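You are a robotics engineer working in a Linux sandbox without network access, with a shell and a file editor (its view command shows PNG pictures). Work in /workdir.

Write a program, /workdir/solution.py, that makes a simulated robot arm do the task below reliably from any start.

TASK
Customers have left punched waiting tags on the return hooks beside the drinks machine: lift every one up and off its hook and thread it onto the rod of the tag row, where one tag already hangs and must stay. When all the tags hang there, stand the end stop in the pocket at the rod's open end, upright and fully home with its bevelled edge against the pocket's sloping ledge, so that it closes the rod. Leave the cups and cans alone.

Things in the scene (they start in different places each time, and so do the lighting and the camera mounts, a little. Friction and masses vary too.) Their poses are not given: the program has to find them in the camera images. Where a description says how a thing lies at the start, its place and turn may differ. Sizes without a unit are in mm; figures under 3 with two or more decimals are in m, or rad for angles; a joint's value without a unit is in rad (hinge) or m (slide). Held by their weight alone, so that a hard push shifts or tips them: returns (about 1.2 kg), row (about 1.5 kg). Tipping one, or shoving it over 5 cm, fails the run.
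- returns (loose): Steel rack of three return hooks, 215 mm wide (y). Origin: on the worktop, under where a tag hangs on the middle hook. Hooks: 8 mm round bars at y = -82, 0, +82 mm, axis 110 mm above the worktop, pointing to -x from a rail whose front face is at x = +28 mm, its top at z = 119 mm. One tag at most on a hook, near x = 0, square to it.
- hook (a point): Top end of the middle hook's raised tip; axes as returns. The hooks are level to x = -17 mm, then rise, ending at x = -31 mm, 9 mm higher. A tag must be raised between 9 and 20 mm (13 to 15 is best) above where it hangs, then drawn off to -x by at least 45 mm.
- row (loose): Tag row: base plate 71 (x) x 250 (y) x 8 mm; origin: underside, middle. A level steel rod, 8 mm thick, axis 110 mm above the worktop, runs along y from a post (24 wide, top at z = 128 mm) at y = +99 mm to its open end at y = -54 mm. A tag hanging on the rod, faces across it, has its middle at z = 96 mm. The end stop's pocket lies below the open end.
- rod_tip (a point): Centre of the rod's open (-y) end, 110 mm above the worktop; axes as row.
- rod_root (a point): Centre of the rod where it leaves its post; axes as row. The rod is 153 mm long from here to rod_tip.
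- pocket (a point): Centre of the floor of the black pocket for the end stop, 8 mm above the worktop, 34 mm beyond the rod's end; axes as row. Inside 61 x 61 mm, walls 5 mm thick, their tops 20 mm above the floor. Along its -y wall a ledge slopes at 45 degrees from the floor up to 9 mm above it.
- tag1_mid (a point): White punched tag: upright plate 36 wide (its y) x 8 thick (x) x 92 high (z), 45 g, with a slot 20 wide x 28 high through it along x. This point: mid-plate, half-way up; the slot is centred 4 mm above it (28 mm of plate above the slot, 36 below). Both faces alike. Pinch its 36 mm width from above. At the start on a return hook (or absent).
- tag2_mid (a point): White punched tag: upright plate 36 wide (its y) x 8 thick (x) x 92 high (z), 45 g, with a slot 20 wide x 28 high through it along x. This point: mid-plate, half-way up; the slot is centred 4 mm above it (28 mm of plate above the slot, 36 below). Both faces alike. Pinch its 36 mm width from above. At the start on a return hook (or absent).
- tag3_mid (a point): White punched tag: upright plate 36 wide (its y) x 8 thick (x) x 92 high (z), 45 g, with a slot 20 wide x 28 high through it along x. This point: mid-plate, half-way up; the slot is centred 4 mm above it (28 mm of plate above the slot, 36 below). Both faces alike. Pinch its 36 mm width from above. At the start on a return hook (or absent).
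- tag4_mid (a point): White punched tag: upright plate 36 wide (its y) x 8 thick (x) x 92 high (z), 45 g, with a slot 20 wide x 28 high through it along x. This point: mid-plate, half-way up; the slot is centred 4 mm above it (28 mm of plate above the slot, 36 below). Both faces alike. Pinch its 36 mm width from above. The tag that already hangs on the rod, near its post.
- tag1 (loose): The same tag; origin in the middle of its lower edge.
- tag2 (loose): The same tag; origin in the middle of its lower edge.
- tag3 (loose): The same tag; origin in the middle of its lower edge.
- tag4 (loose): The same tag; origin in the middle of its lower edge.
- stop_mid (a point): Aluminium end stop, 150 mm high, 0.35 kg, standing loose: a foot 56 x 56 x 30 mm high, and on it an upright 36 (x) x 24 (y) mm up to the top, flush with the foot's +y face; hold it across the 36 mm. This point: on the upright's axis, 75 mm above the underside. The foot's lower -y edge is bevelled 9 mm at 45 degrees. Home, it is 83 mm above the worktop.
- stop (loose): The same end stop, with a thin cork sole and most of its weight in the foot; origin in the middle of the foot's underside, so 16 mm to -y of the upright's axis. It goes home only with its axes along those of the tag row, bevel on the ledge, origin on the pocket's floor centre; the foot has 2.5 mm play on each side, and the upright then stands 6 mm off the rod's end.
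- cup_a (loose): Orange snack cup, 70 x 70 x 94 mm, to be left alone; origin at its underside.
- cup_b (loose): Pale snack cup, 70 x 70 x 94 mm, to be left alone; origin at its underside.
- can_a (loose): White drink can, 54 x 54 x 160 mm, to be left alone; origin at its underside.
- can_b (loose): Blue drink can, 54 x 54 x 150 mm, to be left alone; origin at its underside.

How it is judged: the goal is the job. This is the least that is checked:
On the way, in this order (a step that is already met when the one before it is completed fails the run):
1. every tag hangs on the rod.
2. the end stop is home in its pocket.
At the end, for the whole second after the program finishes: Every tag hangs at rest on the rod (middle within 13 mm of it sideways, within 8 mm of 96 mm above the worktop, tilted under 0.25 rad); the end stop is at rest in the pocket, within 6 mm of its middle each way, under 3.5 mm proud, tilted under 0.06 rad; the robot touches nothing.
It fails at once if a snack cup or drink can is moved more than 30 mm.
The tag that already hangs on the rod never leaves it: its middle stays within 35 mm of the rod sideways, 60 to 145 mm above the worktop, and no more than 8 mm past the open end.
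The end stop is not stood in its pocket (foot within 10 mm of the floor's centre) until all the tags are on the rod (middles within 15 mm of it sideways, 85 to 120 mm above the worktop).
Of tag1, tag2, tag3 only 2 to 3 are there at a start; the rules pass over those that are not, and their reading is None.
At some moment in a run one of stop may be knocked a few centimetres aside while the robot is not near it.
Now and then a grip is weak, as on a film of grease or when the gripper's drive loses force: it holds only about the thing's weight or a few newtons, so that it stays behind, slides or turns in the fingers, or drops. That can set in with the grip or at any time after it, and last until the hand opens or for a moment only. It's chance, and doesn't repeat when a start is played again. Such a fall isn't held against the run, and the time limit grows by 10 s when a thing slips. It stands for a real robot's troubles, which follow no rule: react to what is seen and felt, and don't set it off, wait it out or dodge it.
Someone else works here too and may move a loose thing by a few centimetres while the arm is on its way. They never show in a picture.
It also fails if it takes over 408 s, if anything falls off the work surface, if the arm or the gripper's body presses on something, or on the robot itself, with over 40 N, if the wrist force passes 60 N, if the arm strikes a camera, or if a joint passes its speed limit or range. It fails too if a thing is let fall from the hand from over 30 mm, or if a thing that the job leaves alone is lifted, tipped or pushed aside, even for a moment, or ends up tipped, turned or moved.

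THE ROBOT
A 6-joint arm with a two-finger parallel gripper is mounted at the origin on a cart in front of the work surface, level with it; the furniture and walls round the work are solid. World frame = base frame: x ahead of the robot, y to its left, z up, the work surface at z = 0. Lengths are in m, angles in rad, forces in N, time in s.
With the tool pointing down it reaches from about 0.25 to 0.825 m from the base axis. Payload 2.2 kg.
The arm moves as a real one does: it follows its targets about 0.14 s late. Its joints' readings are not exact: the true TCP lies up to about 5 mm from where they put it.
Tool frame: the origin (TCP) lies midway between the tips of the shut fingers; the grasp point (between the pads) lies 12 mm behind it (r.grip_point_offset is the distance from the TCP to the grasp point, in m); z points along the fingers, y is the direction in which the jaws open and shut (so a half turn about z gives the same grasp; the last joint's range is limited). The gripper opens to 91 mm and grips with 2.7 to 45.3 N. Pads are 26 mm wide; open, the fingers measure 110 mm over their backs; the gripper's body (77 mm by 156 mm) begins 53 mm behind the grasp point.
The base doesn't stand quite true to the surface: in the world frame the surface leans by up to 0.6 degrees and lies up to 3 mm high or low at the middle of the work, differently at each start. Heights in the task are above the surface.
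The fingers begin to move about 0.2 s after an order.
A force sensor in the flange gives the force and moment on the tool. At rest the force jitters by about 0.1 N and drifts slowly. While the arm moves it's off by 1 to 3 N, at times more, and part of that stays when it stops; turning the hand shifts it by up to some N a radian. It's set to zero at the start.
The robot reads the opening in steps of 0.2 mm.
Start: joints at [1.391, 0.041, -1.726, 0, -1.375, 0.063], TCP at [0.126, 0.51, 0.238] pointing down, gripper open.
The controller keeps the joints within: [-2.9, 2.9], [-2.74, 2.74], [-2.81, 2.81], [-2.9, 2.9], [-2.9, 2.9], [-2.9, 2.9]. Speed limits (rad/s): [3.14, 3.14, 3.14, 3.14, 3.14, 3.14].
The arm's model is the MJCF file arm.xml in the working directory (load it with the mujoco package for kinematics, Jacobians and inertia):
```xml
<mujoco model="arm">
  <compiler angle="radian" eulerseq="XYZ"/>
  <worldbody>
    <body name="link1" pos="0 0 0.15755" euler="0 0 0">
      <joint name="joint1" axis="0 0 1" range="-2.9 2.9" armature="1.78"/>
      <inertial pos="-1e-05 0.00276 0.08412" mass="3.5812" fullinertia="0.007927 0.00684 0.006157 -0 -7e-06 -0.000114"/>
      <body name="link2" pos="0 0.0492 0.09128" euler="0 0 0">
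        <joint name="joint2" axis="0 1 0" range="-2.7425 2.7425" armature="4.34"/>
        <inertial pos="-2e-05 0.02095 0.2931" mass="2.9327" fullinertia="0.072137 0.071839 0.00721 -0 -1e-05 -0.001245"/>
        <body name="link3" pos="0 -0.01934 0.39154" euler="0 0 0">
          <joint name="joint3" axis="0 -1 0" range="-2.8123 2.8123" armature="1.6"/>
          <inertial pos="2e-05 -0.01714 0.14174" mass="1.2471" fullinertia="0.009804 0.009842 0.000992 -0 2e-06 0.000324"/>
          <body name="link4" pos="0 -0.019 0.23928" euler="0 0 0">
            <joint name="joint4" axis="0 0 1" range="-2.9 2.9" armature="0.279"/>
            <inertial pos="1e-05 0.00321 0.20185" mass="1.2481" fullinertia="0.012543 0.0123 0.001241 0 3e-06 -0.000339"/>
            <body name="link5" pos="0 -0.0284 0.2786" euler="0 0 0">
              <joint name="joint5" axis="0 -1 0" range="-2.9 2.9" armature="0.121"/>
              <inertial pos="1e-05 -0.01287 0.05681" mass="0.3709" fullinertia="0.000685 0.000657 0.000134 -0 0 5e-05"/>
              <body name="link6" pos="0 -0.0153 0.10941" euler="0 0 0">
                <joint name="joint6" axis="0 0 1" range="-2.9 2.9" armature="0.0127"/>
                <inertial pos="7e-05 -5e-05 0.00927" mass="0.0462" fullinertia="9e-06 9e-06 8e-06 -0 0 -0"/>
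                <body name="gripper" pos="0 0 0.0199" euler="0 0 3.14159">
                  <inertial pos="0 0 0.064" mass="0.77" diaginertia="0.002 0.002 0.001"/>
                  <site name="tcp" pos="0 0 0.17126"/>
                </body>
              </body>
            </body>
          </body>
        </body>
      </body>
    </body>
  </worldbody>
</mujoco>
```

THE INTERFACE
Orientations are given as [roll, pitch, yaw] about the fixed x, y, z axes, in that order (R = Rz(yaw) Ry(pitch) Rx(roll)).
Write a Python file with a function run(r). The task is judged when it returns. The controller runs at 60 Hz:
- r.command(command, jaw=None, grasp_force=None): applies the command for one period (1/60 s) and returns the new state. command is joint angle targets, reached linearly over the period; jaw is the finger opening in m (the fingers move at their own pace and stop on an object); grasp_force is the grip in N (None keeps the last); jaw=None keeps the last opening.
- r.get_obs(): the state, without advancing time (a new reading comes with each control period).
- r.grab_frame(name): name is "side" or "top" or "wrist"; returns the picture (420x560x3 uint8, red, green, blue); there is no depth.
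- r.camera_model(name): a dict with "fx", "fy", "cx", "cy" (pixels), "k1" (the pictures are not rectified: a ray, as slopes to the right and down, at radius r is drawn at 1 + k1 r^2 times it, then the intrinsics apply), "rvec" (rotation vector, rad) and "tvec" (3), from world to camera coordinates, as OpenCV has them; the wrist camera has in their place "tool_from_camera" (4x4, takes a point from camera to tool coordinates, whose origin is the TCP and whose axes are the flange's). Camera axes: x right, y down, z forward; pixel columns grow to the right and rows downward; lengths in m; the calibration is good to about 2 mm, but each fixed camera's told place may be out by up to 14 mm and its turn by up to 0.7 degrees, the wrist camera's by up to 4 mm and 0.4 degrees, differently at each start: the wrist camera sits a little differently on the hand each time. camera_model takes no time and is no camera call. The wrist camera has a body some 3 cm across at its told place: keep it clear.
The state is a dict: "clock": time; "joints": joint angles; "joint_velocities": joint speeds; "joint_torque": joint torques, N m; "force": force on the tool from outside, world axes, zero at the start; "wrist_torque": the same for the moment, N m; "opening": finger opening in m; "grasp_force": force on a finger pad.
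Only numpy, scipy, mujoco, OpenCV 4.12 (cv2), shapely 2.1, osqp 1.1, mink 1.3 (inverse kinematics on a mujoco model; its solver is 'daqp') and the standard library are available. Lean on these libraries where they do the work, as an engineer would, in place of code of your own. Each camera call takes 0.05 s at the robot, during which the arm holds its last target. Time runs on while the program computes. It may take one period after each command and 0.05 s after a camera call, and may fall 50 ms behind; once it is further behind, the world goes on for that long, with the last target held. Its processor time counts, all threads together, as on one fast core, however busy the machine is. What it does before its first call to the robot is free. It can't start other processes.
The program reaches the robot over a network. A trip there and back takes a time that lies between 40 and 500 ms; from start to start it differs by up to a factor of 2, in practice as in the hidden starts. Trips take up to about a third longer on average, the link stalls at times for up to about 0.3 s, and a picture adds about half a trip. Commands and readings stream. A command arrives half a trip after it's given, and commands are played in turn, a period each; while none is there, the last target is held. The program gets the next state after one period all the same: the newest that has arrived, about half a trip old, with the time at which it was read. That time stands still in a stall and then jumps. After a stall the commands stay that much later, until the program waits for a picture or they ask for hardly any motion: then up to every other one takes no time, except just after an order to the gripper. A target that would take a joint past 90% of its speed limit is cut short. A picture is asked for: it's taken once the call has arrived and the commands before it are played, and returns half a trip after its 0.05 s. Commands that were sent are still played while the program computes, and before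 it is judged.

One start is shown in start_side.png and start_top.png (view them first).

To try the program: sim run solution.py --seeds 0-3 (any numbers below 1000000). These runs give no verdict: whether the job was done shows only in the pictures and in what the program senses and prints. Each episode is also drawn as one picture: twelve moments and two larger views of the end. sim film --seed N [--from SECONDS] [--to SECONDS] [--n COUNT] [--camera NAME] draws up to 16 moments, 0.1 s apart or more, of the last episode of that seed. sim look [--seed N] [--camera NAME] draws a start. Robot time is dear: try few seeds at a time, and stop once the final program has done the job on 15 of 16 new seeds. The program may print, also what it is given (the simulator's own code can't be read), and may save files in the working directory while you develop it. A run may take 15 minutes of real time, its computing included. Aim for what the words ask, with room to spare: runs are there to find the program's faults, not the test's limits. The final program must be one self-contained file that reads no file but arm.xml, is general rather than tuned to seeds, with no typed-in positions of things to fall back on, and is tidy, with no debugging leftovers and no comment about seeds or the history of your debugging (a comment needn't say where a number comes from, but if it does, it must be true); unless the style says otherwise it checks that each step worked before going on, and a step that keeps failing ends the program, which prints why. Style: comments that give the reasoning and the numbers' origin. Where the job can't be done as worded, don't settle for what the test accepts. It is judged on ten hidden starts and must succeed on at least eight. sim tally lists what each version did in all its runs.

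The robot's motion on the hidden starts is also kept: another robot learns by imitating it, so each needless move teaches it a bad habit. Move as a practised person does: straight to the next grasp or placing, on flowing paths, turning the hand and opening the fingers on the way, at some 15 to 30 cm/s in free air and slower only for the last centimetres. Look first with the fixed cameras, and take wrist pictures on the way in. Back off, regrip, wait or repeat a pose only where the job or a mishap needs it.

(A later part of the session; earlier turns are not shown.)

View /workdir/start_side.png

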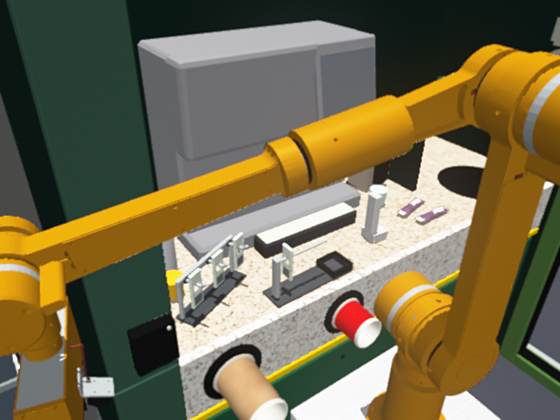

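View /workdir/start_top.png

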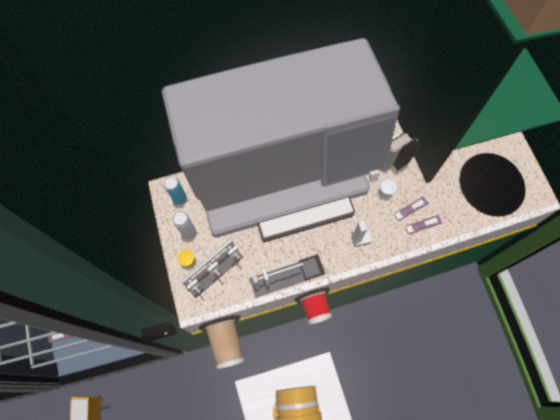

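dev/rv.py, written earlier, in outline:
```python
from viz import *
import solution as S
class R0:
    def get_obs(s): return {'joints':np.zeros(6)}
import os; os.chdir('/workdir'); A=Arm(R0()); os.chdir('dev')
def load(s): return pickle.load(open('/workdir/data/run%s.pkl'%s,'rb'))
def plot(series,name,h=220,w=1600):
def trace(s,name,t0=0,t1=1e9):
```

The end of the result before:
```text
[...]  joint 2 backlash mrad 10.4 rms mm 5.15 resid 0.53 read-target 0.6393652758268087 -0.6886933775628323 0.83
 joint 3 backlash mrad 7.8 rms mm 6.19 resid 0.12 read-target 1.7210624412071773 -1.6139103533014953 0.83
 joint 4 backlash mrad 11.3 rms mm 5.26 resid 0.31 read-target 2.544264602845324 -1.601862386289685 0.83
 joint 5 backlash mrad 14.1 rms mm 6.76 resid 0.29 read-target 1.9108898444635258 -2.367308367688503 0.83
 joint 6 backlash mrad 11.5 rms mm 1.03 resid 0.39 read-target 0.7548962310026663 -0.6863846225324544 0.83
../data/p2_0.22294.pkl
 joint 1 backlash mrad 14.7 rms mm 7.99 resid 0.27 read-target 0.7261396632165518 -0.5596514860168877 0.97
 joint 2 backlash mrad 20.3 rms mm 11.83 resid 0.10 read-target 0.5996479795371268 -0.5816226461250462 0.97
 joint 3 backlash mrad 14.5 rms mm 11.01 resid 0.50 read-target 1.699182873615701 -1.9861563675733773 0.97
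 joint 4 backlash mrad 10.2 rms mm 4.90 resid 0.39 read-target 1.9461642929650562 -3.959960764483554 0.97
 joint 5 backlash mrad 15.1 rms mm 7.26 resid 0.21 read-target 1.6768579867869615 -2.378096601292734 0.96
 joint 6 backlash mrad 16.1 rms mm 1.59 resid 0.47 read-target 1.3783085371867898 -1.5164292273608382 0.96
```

```bash
cd /workdir/dev; cat > t6.py <<'E'
from rv import *
o,log,_,_=pickle.load(open('../data/p1.pkl','rb')); C,R=pickle.load(open('../data/fit1.pkl','rb'))
for i in(0,1):
    v=View(o[i]['img'],o[i]['m'],o[i]['T']@C,345); print(d6(settle(v,Thing(RACK,R[0][2][0]),STANDING,fingers(o[i]['T'],.09)+[Thing(TAG,t) for t in R[0][2][1:]]).pose))
out,Q,C,m,row=pickle.load(open('../data/p2_0.22294.pkl','rb'))
n=out[8][4]
for q,s in Q[n-50:n+3]: print(round(s['clock'],3),round(q[1]*1000,1),round(s['joints'][1]*1000,1),round(s['joint_velocities'][1]*1000,1))
print(out[8][3]['clock'],out[8][3]['joints'][1]*1000,out[8][3]['joint_velocities'][1]*1000)
E
python t6.py; cd ..; time sim look --seed 20 --camera top
```

```text
[ 468.     11.18    7.73    9.03   -0.32 -192.73]
[ 466.51   11.73    7.47    9.      0.71 -190.81]
16.033 202.6 202.6 -0.3
16.05 202.6 202.6 0.5
16.067 202.6 202.6 0.0
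16.083 202.6 202.6 0.7
16.617 202.6 202.6 0.1
16.642 203.0 202.6 -0.6
16.658 203.9 202.6 -0.9
16.675 205.3 202.6 0.2
16.692 207.2 202.6 -0.6
16.708 209.5 202.6 0.5
16.742 212.1 202.6 0.7
16.758 214.9 202.6 -0.2
16.775 217.9 202.6 -0.6
16.792 221.1 202.6 -0.6
16.808 224.2 202.6 1.2
16.825 227.3 202.6 0.9
16.842 230.4 202.6 -0.0
16.858 233.2 202.6 0.7
16.875 235.8 202.6 0.4
16.892 238.1 202.6 0.2
16.908 240.0 202.6 0.2
16.925 241.4 202.6 0.1
16.933 242.3 202.6 -0.7
16.942 242.6 202.6 1.4
16.958 242.6 202.6 -0.0
16.975 242.3 202.6 -0.3
16.992 241.4 202.6 -0.5
17.008 240.0 202.6 1.6
17.025 238.1 202.8 11.6
17.033 235.8 202.9 16.8
17.033 233.2 202.9 16.8
17.05 230.4 203.3 30.7
17.067 227.3 203.9 44.4
17.083 224.2 204.8 62.0
17.1 221.1 206.0 80.6
17.117 217.9 207.5 98.5
17.133 214.9 209.2 116.7
17.142 212.1 210.3 123.8
17.142 209.5 210.3 123.8
17.158 207.2 212.5 138.5
17.175 205.3 214.9 152.2
17.192 203.9 217.5 162.8
17.208 203.0 220.3 169.3
17.225 202.6 223.1 171.8
17.242 202.6 226.0 167.9
17.325 202.6 237.7 98.5
17.342 202.6 239.2 81.6
17.35 202.6 239.8 73.7
17.358 202.6 240.4 62.7
17.375 202.6 241.3 45.4
17.892 202.6 203.2 0.2
17.908 202.3 203.2 -0.5
17.925 201.4 203.2 0.1
17.875 203.2401591369412 -0.4886252950369843
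picture: /workdir/pics/look_3.png

real	0m2.244s
user	0m0.022s
sys	0m0.007s
```

```bash
cd /workdir/dev; cat > t7.py <<'E'
from rv import *
from scipy.optimize import least_squares
from scipy.signal import lfilter
log=load(1)[0]; q=np.array([l[0] for l in log]); r=np.array([l[2]['joints'] for l in log]); t=np.array([l[2]['clock'] for l in log])
out,Q,C,m,row=pickle.load(open('../data/p2_0.22294.pkl','rb'))
idx=[p[4] for p in load(1)[1]]
plot([('j%d'%k,np.arange(len(t))[400:1100]/60,np.c_[q[400-26:1100-26,k]-r[400:1100,k],0*t[400:1100]].clip(-.008,.008)) for k in range(6)]+[('z',np.arange(len(t))[400:1100]/60,q[400:1100])],'../pics/a.png',h=170)
# response shape from one stall-free stretch
n=out[8][4]; tt=np.array([s['clock'] for _,s in Q[n-46:n]]); qq=np.array([a[1] for a,s in Q[n-46:n]]); print(len(tt))
for a,b in zip(idx[2:-1],idx[3:]):
    k=np.argmax(np.ptp(q[a:b],axis=0)); ts=np.arange(b-a)/60
    def f(p):
        fine=np.arange(0,ts[-1]+1,.002); u=np.interp(fine,ts,q[a:b,k]); y=u-u[0]
        for tau in p[1:]: al=np.exp(-.002/abs(tau)); y=lfilter([1-al],[1,-al],y)
        return np.interp(t[a:b]-t[a]-p[0],fine,y+u[0])-r[a:b,k]
    s=least_squares(f,[.3,.05,.03]); print(k,s.x*1000,1000*np.std(s.fun))
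E
python t7.py; cd ..; mkdir -p looks; seq 100 147 | while read s; do f=$(sim look --seed $s --camera top | awk '{print $2}'); mv $f looks/top$s.png; done; f=$(sim look --seed 0 --camera top | awk '{print $2}'); mv $f looks/ref.png; ls looks | wc -l
```

View /workdir/pics/a.png

```text
46
0 [314.4  143.43   0.45] 3.5112139688654054
5 [305.51  65.9   65.89] 0.922337787162684
4 [303.59  71.41  35.21] 0.5629023551574389
5 [290.89  76.52  35.32] 0.11999907847440563
5 [329.78  79.33  27.41] 0.47905149464275515
4 [274.9   77.61  42.07] 0.6699229663402372
0 [365.56  62.54  -0.07] 1.2588533822815948
5 [306.23  61.87  61.86] 0.5546010063798639
4 [340.61  44.89  -0.07] 1.0880479516812793
4 [288.49  77.53  77.54] 0.23762517343436648
49
```

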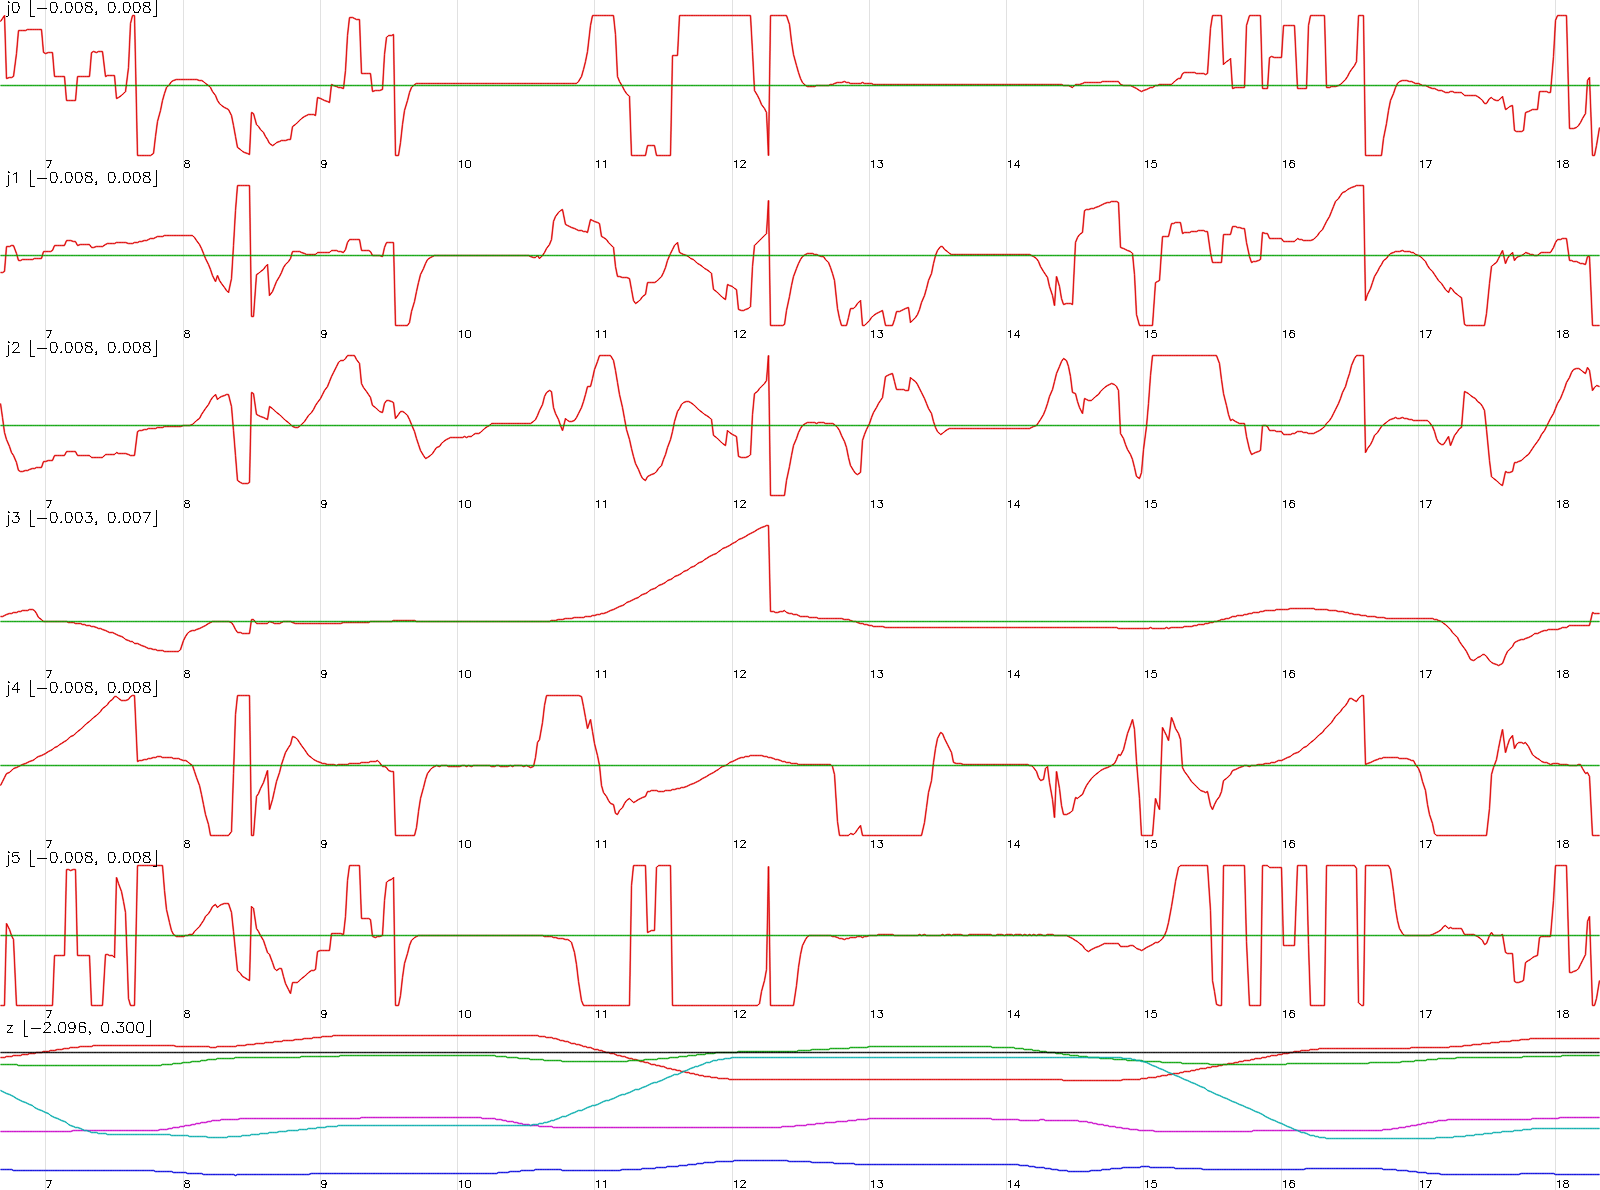

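```bash
cd /workdir/dev; cat > t8.py <<'E'
from rv import *
d=pickle.load(open('/workdir/data/s0.pkl','rb')); ref=cv2.imread('../looks/ref.png'); print(ref.shape, abs(ref[...,::-1].astype(int)-d['top']).mean())
G=lambda im:cv2.GaussianBlur(cv2.cvtColor(im,cv2.COLOR_BGR2GRAY).astype(np.float32),(0,0),2)
mask=np.zeros((420,560),np.uint8); cv2.fillPoly(mask,[np.array([[135,165],[190,165],[205,240],[400,170],[559,110],[559,250],[185,385]])],255)
rows=[];ims=[]
for s in range(100,148):
    im=cv2.imread('../looks/top%d.png'%s); sh,_=cv2.phaseCorrelate(G(ref),G(im)); W=np.array([[1,0,sh[0]],[0,1,sh[1]]],np.float32)
    try:
        W=cv2.findTransformECC(cv2.GaussianBlur(G(ref),(0,0),4),cv2.GaussianBlur(G(im),(0,0),4),W,cv2.MOTION_EUCLIDEAN)[1]
        W=cv2.findTransformECC(G(ref),G(im),W,cv2.MOTION_AFFINE,(3,50,1e-5),mask)[1]
    except cv2.error: print('ecc fail')
    w=cv2.warpAffine(im,W,(560,420),flags=cv2.INTER_CUBIC|cv2.WARP_INVERSE_MAP)[...,::-1].copy(); top=fixed_view(w,d['top_m']); a,b=find_fixtures(top); st=find_stop(top,top,(a.pose,b.pose))
    rows.append(np.r_[s,d6(a.pose)[[0,1,5]],a.support,d6(b.pose)[[0,1,5]],b.support,d6(st.pose)[[0,1,5]],st.support]); ims.append(draw(w,top,[Thing(RACK,a.pose),Thing(ROW,b.pose),Thing(STOP,st.pose)],1.5,gam=1)[255:495,220:640])
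R=np.array(rows); print(R); print(R.min(0),R.max(0),sep='\n'); np.save('../data/layouts.npy',R)
save('../pics/a.png',np.vstack([np.hstack(ims[i:i+5]) for i in range(0,45,5)]))
E
python t8.py
```

View /workdir/pics/a.png

```text
(420, 560, 3) 1.7167474489795918
ecc fail
Traceback (most recent call last):
  File "/workdir/dev/t8.py", line 12, in <module>
    w=cv2.warpAffine(im,W,(560,420),flags=cv2.INTER_CUBIC|cv2.WARP_INVERSE_MAP)[...,::-1].copy(); top=fixed_view(w,d['top_m']); a,b=find_fixtures(top); st=find_stop(top,top,(a.pose,b.pose))
                                                                                                                                    ~~~~~~~~~~~~~^^^^^
  File "/workdir/solution.py", line 429, in find_fixtures
    return max(pairs, key=lambda pair: pair[0].support + pair[1].support)
ValueError: max() iterable argument is empty
```

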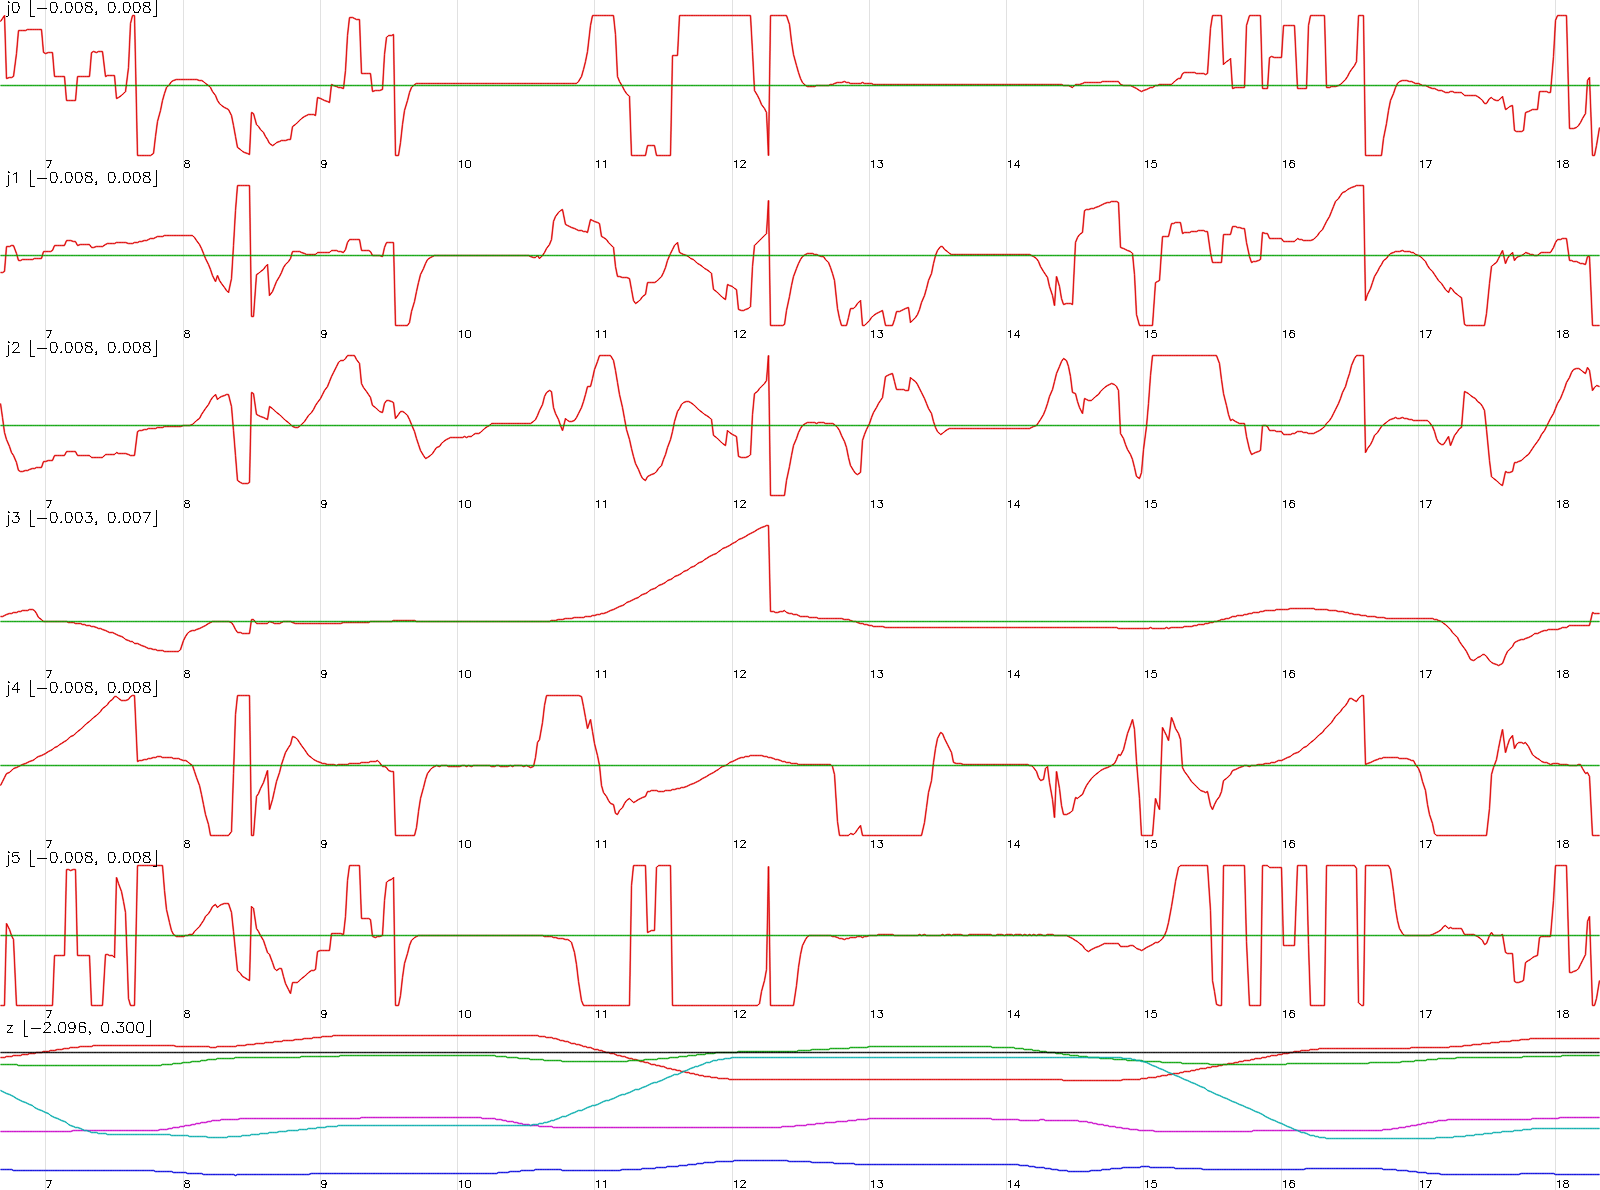

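```bash
cd /workdir/dev; sed -i 's/sh,_=cv2.phaseCorrelate(G(ref),G(im));/sh=(0,0);/; s/        W=cv2.findTransformECC(cv2.GaussianBlur(G(ref),(0,0),4),cv2.GaussianBlur(G(im),(0,0),4),W,cv2.MOTION_EUCLIDEAN)\[1\]/        for b in(12,4): W=cv2.findTransformECC(cv2.GaussianBlur(G(ref),(0,0),b),cv2.GaussianBlur(G(im),(0,0),b),W,cv2.MOTION_EUCLIDEAN)[1]/' t8.py; python t8.py
```

View /workdir/pics/a.png

```text
(420, 560, 3) 1.7167474489795918
[[  100.     422.44  -217.57   106.29     0.65   464.59   138.84  -200.61     0.63   464.58  -480.52  -668.33     0.9 ]
 [  101.     437.76  -142.68    -3.57     0.75   494.33   149.91   -77.83     0.76   449.63  -373.3    926.51     0.93]
 [  102.     519.59   157.39  -224.97     0.62   437.7   -213.58   -11.55     0.68   420.33  -415.41  2184.59     0.87]
 [  103.     473.67    36.75  -158.63     0.79   469.56  -266.86    49.39     0.76   492.89  -458.06  1244.31     0.87]
 [  104.     506.33    91.33  -336.69     0.6    434.75  -177.47   -54.79     0.74   474.05  -405.09 -2059.69     0.89]
 [  105.     471.5    139.58   231.49     0.62   440.75  -139.22    -6.2      0.75   498.46  -448.48  -355.44     0.87]
 [  106.     443.07  -229.91  -442.5      0.74   512.14   136.86  -118.32     0.67   439.42  -469.04  2248.63     0.88]
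 [  107.     497.33   102.07   -60.4      0.72   491.53  -176.86   177.88     0.72   429.09  -373.56  2002.81     0.84]
 [  108.     456.81   140.41   379.57     0.54   451.8   -113.15   130.1      0.74   432.84  -312.25  -582.33     0.9 ]
 [  109.     421.52  -292.94  -316.       0.7    491.28   115.03   -22.31     0.74   507.65  -399.39  1481.6      0.9 ]
 [  110.     451.28  -216.97  -208.1      0.65   459.53   123.47    59.72     0.73   502.48  -408.5   3133.14     0.91]
 [  111.     456.42   135.73   306.67     0.58   511.81  -180.64   173.22     0.74   490.62  -457.35  -453.76     0.95]
 [  112.     500.59   123.66  -304.77     0.74   472.91  -163.23  -112.57     0.77   454.56  -458.16   335.95     0.91]
 [  113.     468.95   -11.39    34.13     0.74   485.87  -257.9   -144.41     0.76   443.99  -474.48   363.3      0.82]
 [  114.     471.73  -251.3    -94.41     0.61   495.7     62.15   -13.24     0.73   422.65  -409.7    626.85     0.76]
 [  115.     488.11    81.19   224.02     0.62   459.02  -181.48  -188.35     0.73   488.42  -427.7  -2127.94     0.89]
 [  116.     500.1    100.74   144.4      0.65   447.46  -201.3      1.9      0.73   456.82  -479.51 -1206.4      0.77]
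 [  117.     497.24    34.12  -367.61     0.77   430.41  -261.17   -47.23     0.73   520.8   -459.77  1857.28     0.9 ]
 [  118.     466.5   -187.34  -391.19     0.69   481.42   141.16   154.45     0.75   496.44  -442.5    508.24     0.93]
 [  119.     476.04   124.9   -421.61     0.75   507.37  -185.54  -211.84     0.73   418.59  -379.99 -1671.85     0.73]
 [  120.     478.5    156.48   -88.87     0.78   462.38  -128.57   -75.55     0.78   457.49  -485.85  -503.24     0.89]
 [  121.     514.16    61.9   -275.03     0.61   458.91  -197.97   -61.9      0.73   520.57  -444.97  -303.65     0.93]
 [  122.     491.69   100.47   -13.9      0.65   510.51  -168.25  -182.07     0.67   442.7   -454.54  3077.25     0.88]
 [  123.     451.63  -134.93  -177.62     0.61   475.92   128.65  -104.56     0.7    451.03  -401.28   -66.15     0.95]
 [  124.     503.86  -144.66    76.23     0.65   436.1    129.96    10.48     0.72   462.9   -311.77  2732.09     0.91]
 [  125.     497.32    75.71  -544.83     0.76   482.15  -232.75   131.13     0.69   475.36  -469.55  2358.5      0.81]
 [  126.     424.33  -244.72  -250.33     0.73   454.42    32.23   149.54     0.73   434.74  -451.28 -1573.39     0.86]
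 [  127.     476.6    127.53    14.2      0.78   462.66  -139.99   110.54     0.73   453.48  -422.26  1845.03     0.91]
 [  128.     455.78  -125.85   -54.5      0.71   466.56   139.55   116.06     0.76   464.39  -373.26   594.95     0.95]
 [  129.     507.06    48.17  -247.73     0.61   447.64  -221.21  -209.16     0.7    442.9   -468.14  2253.98     0.9 ]
 [  130.     472.52  -147.16  -332.67     0.67   494.89   144.81   -18.84     0.77   468.89  -366.36 -1449.97     0.87]
 [  131.     528.44   127.07  -165.61     0.64   439.23  -139.87     6.29     0.65   457.43  -434.22  1273.92     0.84]
 [  132.     483.9     94.    -360.98     0.76   467.44  -266.74  -168.81     0.75   448.99  -456.67 -3104.45     0.91]
 [  133.     537.67   121.6   -213.86     0.6    448.26  -136.31   136.01     0.76   481.08  -336.24 -3008.16     0.84]
 [  134.     446.4   -149.85   -32.72     0.76   483.47   141.44    45.64     0.76   482.52  -365.64 -3115.72     0.9 ]
 [  135.     482.09   138.52   188.16     0.71   487.85  -242.85    -9.42     0.73   495.63  -442.25 -2798.2      0.95]
 [  136.     480.75   112.94  -253.39     0.75   499.6   -164.44  -132.56     0.7    446.13  -368.29  2106.2      0.91]
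 [  137.     485.71   126.25   110.39     0.73   457.01  -134.83   -80.06     0.77   431.33  -333.55 -2886.13     0.88]
 [  138.     446.1     94.4   -245.9      0.7    490.82  -222.61  -145.3      0.71   491.12  -434.64 -1141.36     0.89]
 [  139.     445.96   152.1    288.1      0.75   517.43  -180.87  -121.4      0.76   438.13  -373.94   969.77     0.9 ]
 [  140.     530.57    79.07   179.24     0.58   436.59   -46.05  -127.79     0.68   441.92  -316.12  2237.47     0.95]
 [  141.     468.41  -127.24   -89.34     0.52   521.46   137.1    -96.14     0.66   502.98  -383.4   1428.97     0.92]
 [  142.     490.82  -179.89    -0.05     0.76   490.83   125.33  -141.14     0.74   477.82  -443.09   159.16     0.85]
 [  143.     493.87   133.96  -209.28     0.8    457.58  -152.38  -172.45     0.77   437.06  -416.38  1136.3      0.85]
 [  144.     460.09  -196.66  -205.33     0.68   505.62   118.72   108.58     0.74   451.53  -381.86   861.16     0.92]
 [  145.     456.68    71.72   -18.43     0.79   461.6   -245.94    89.31     0.71   446.64  -453.08  2397.4      0.86]
 [  146.     459.11   159.45  -298.25     0.6    502.3   -153.95    66.03     0.64   497.15  -397.02  -206.18     0.93]
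 [  147.     432.32  -157.27  -241.5      0.71   534.46   102.9     56.53     0.74   417.77  -424.03 -1240.88     0.83]]
[  100.     421.52  -292.94  -544.83     0.52   430.41  -266.86  -211.84     0.63   417.77  -485.85 -3115.72     0.73]
[ 147.    537.67  159.45  379.57    0.8   534.46  149.91  177.88    0.78  520.8  -311.77 3133.14    0.95]
```

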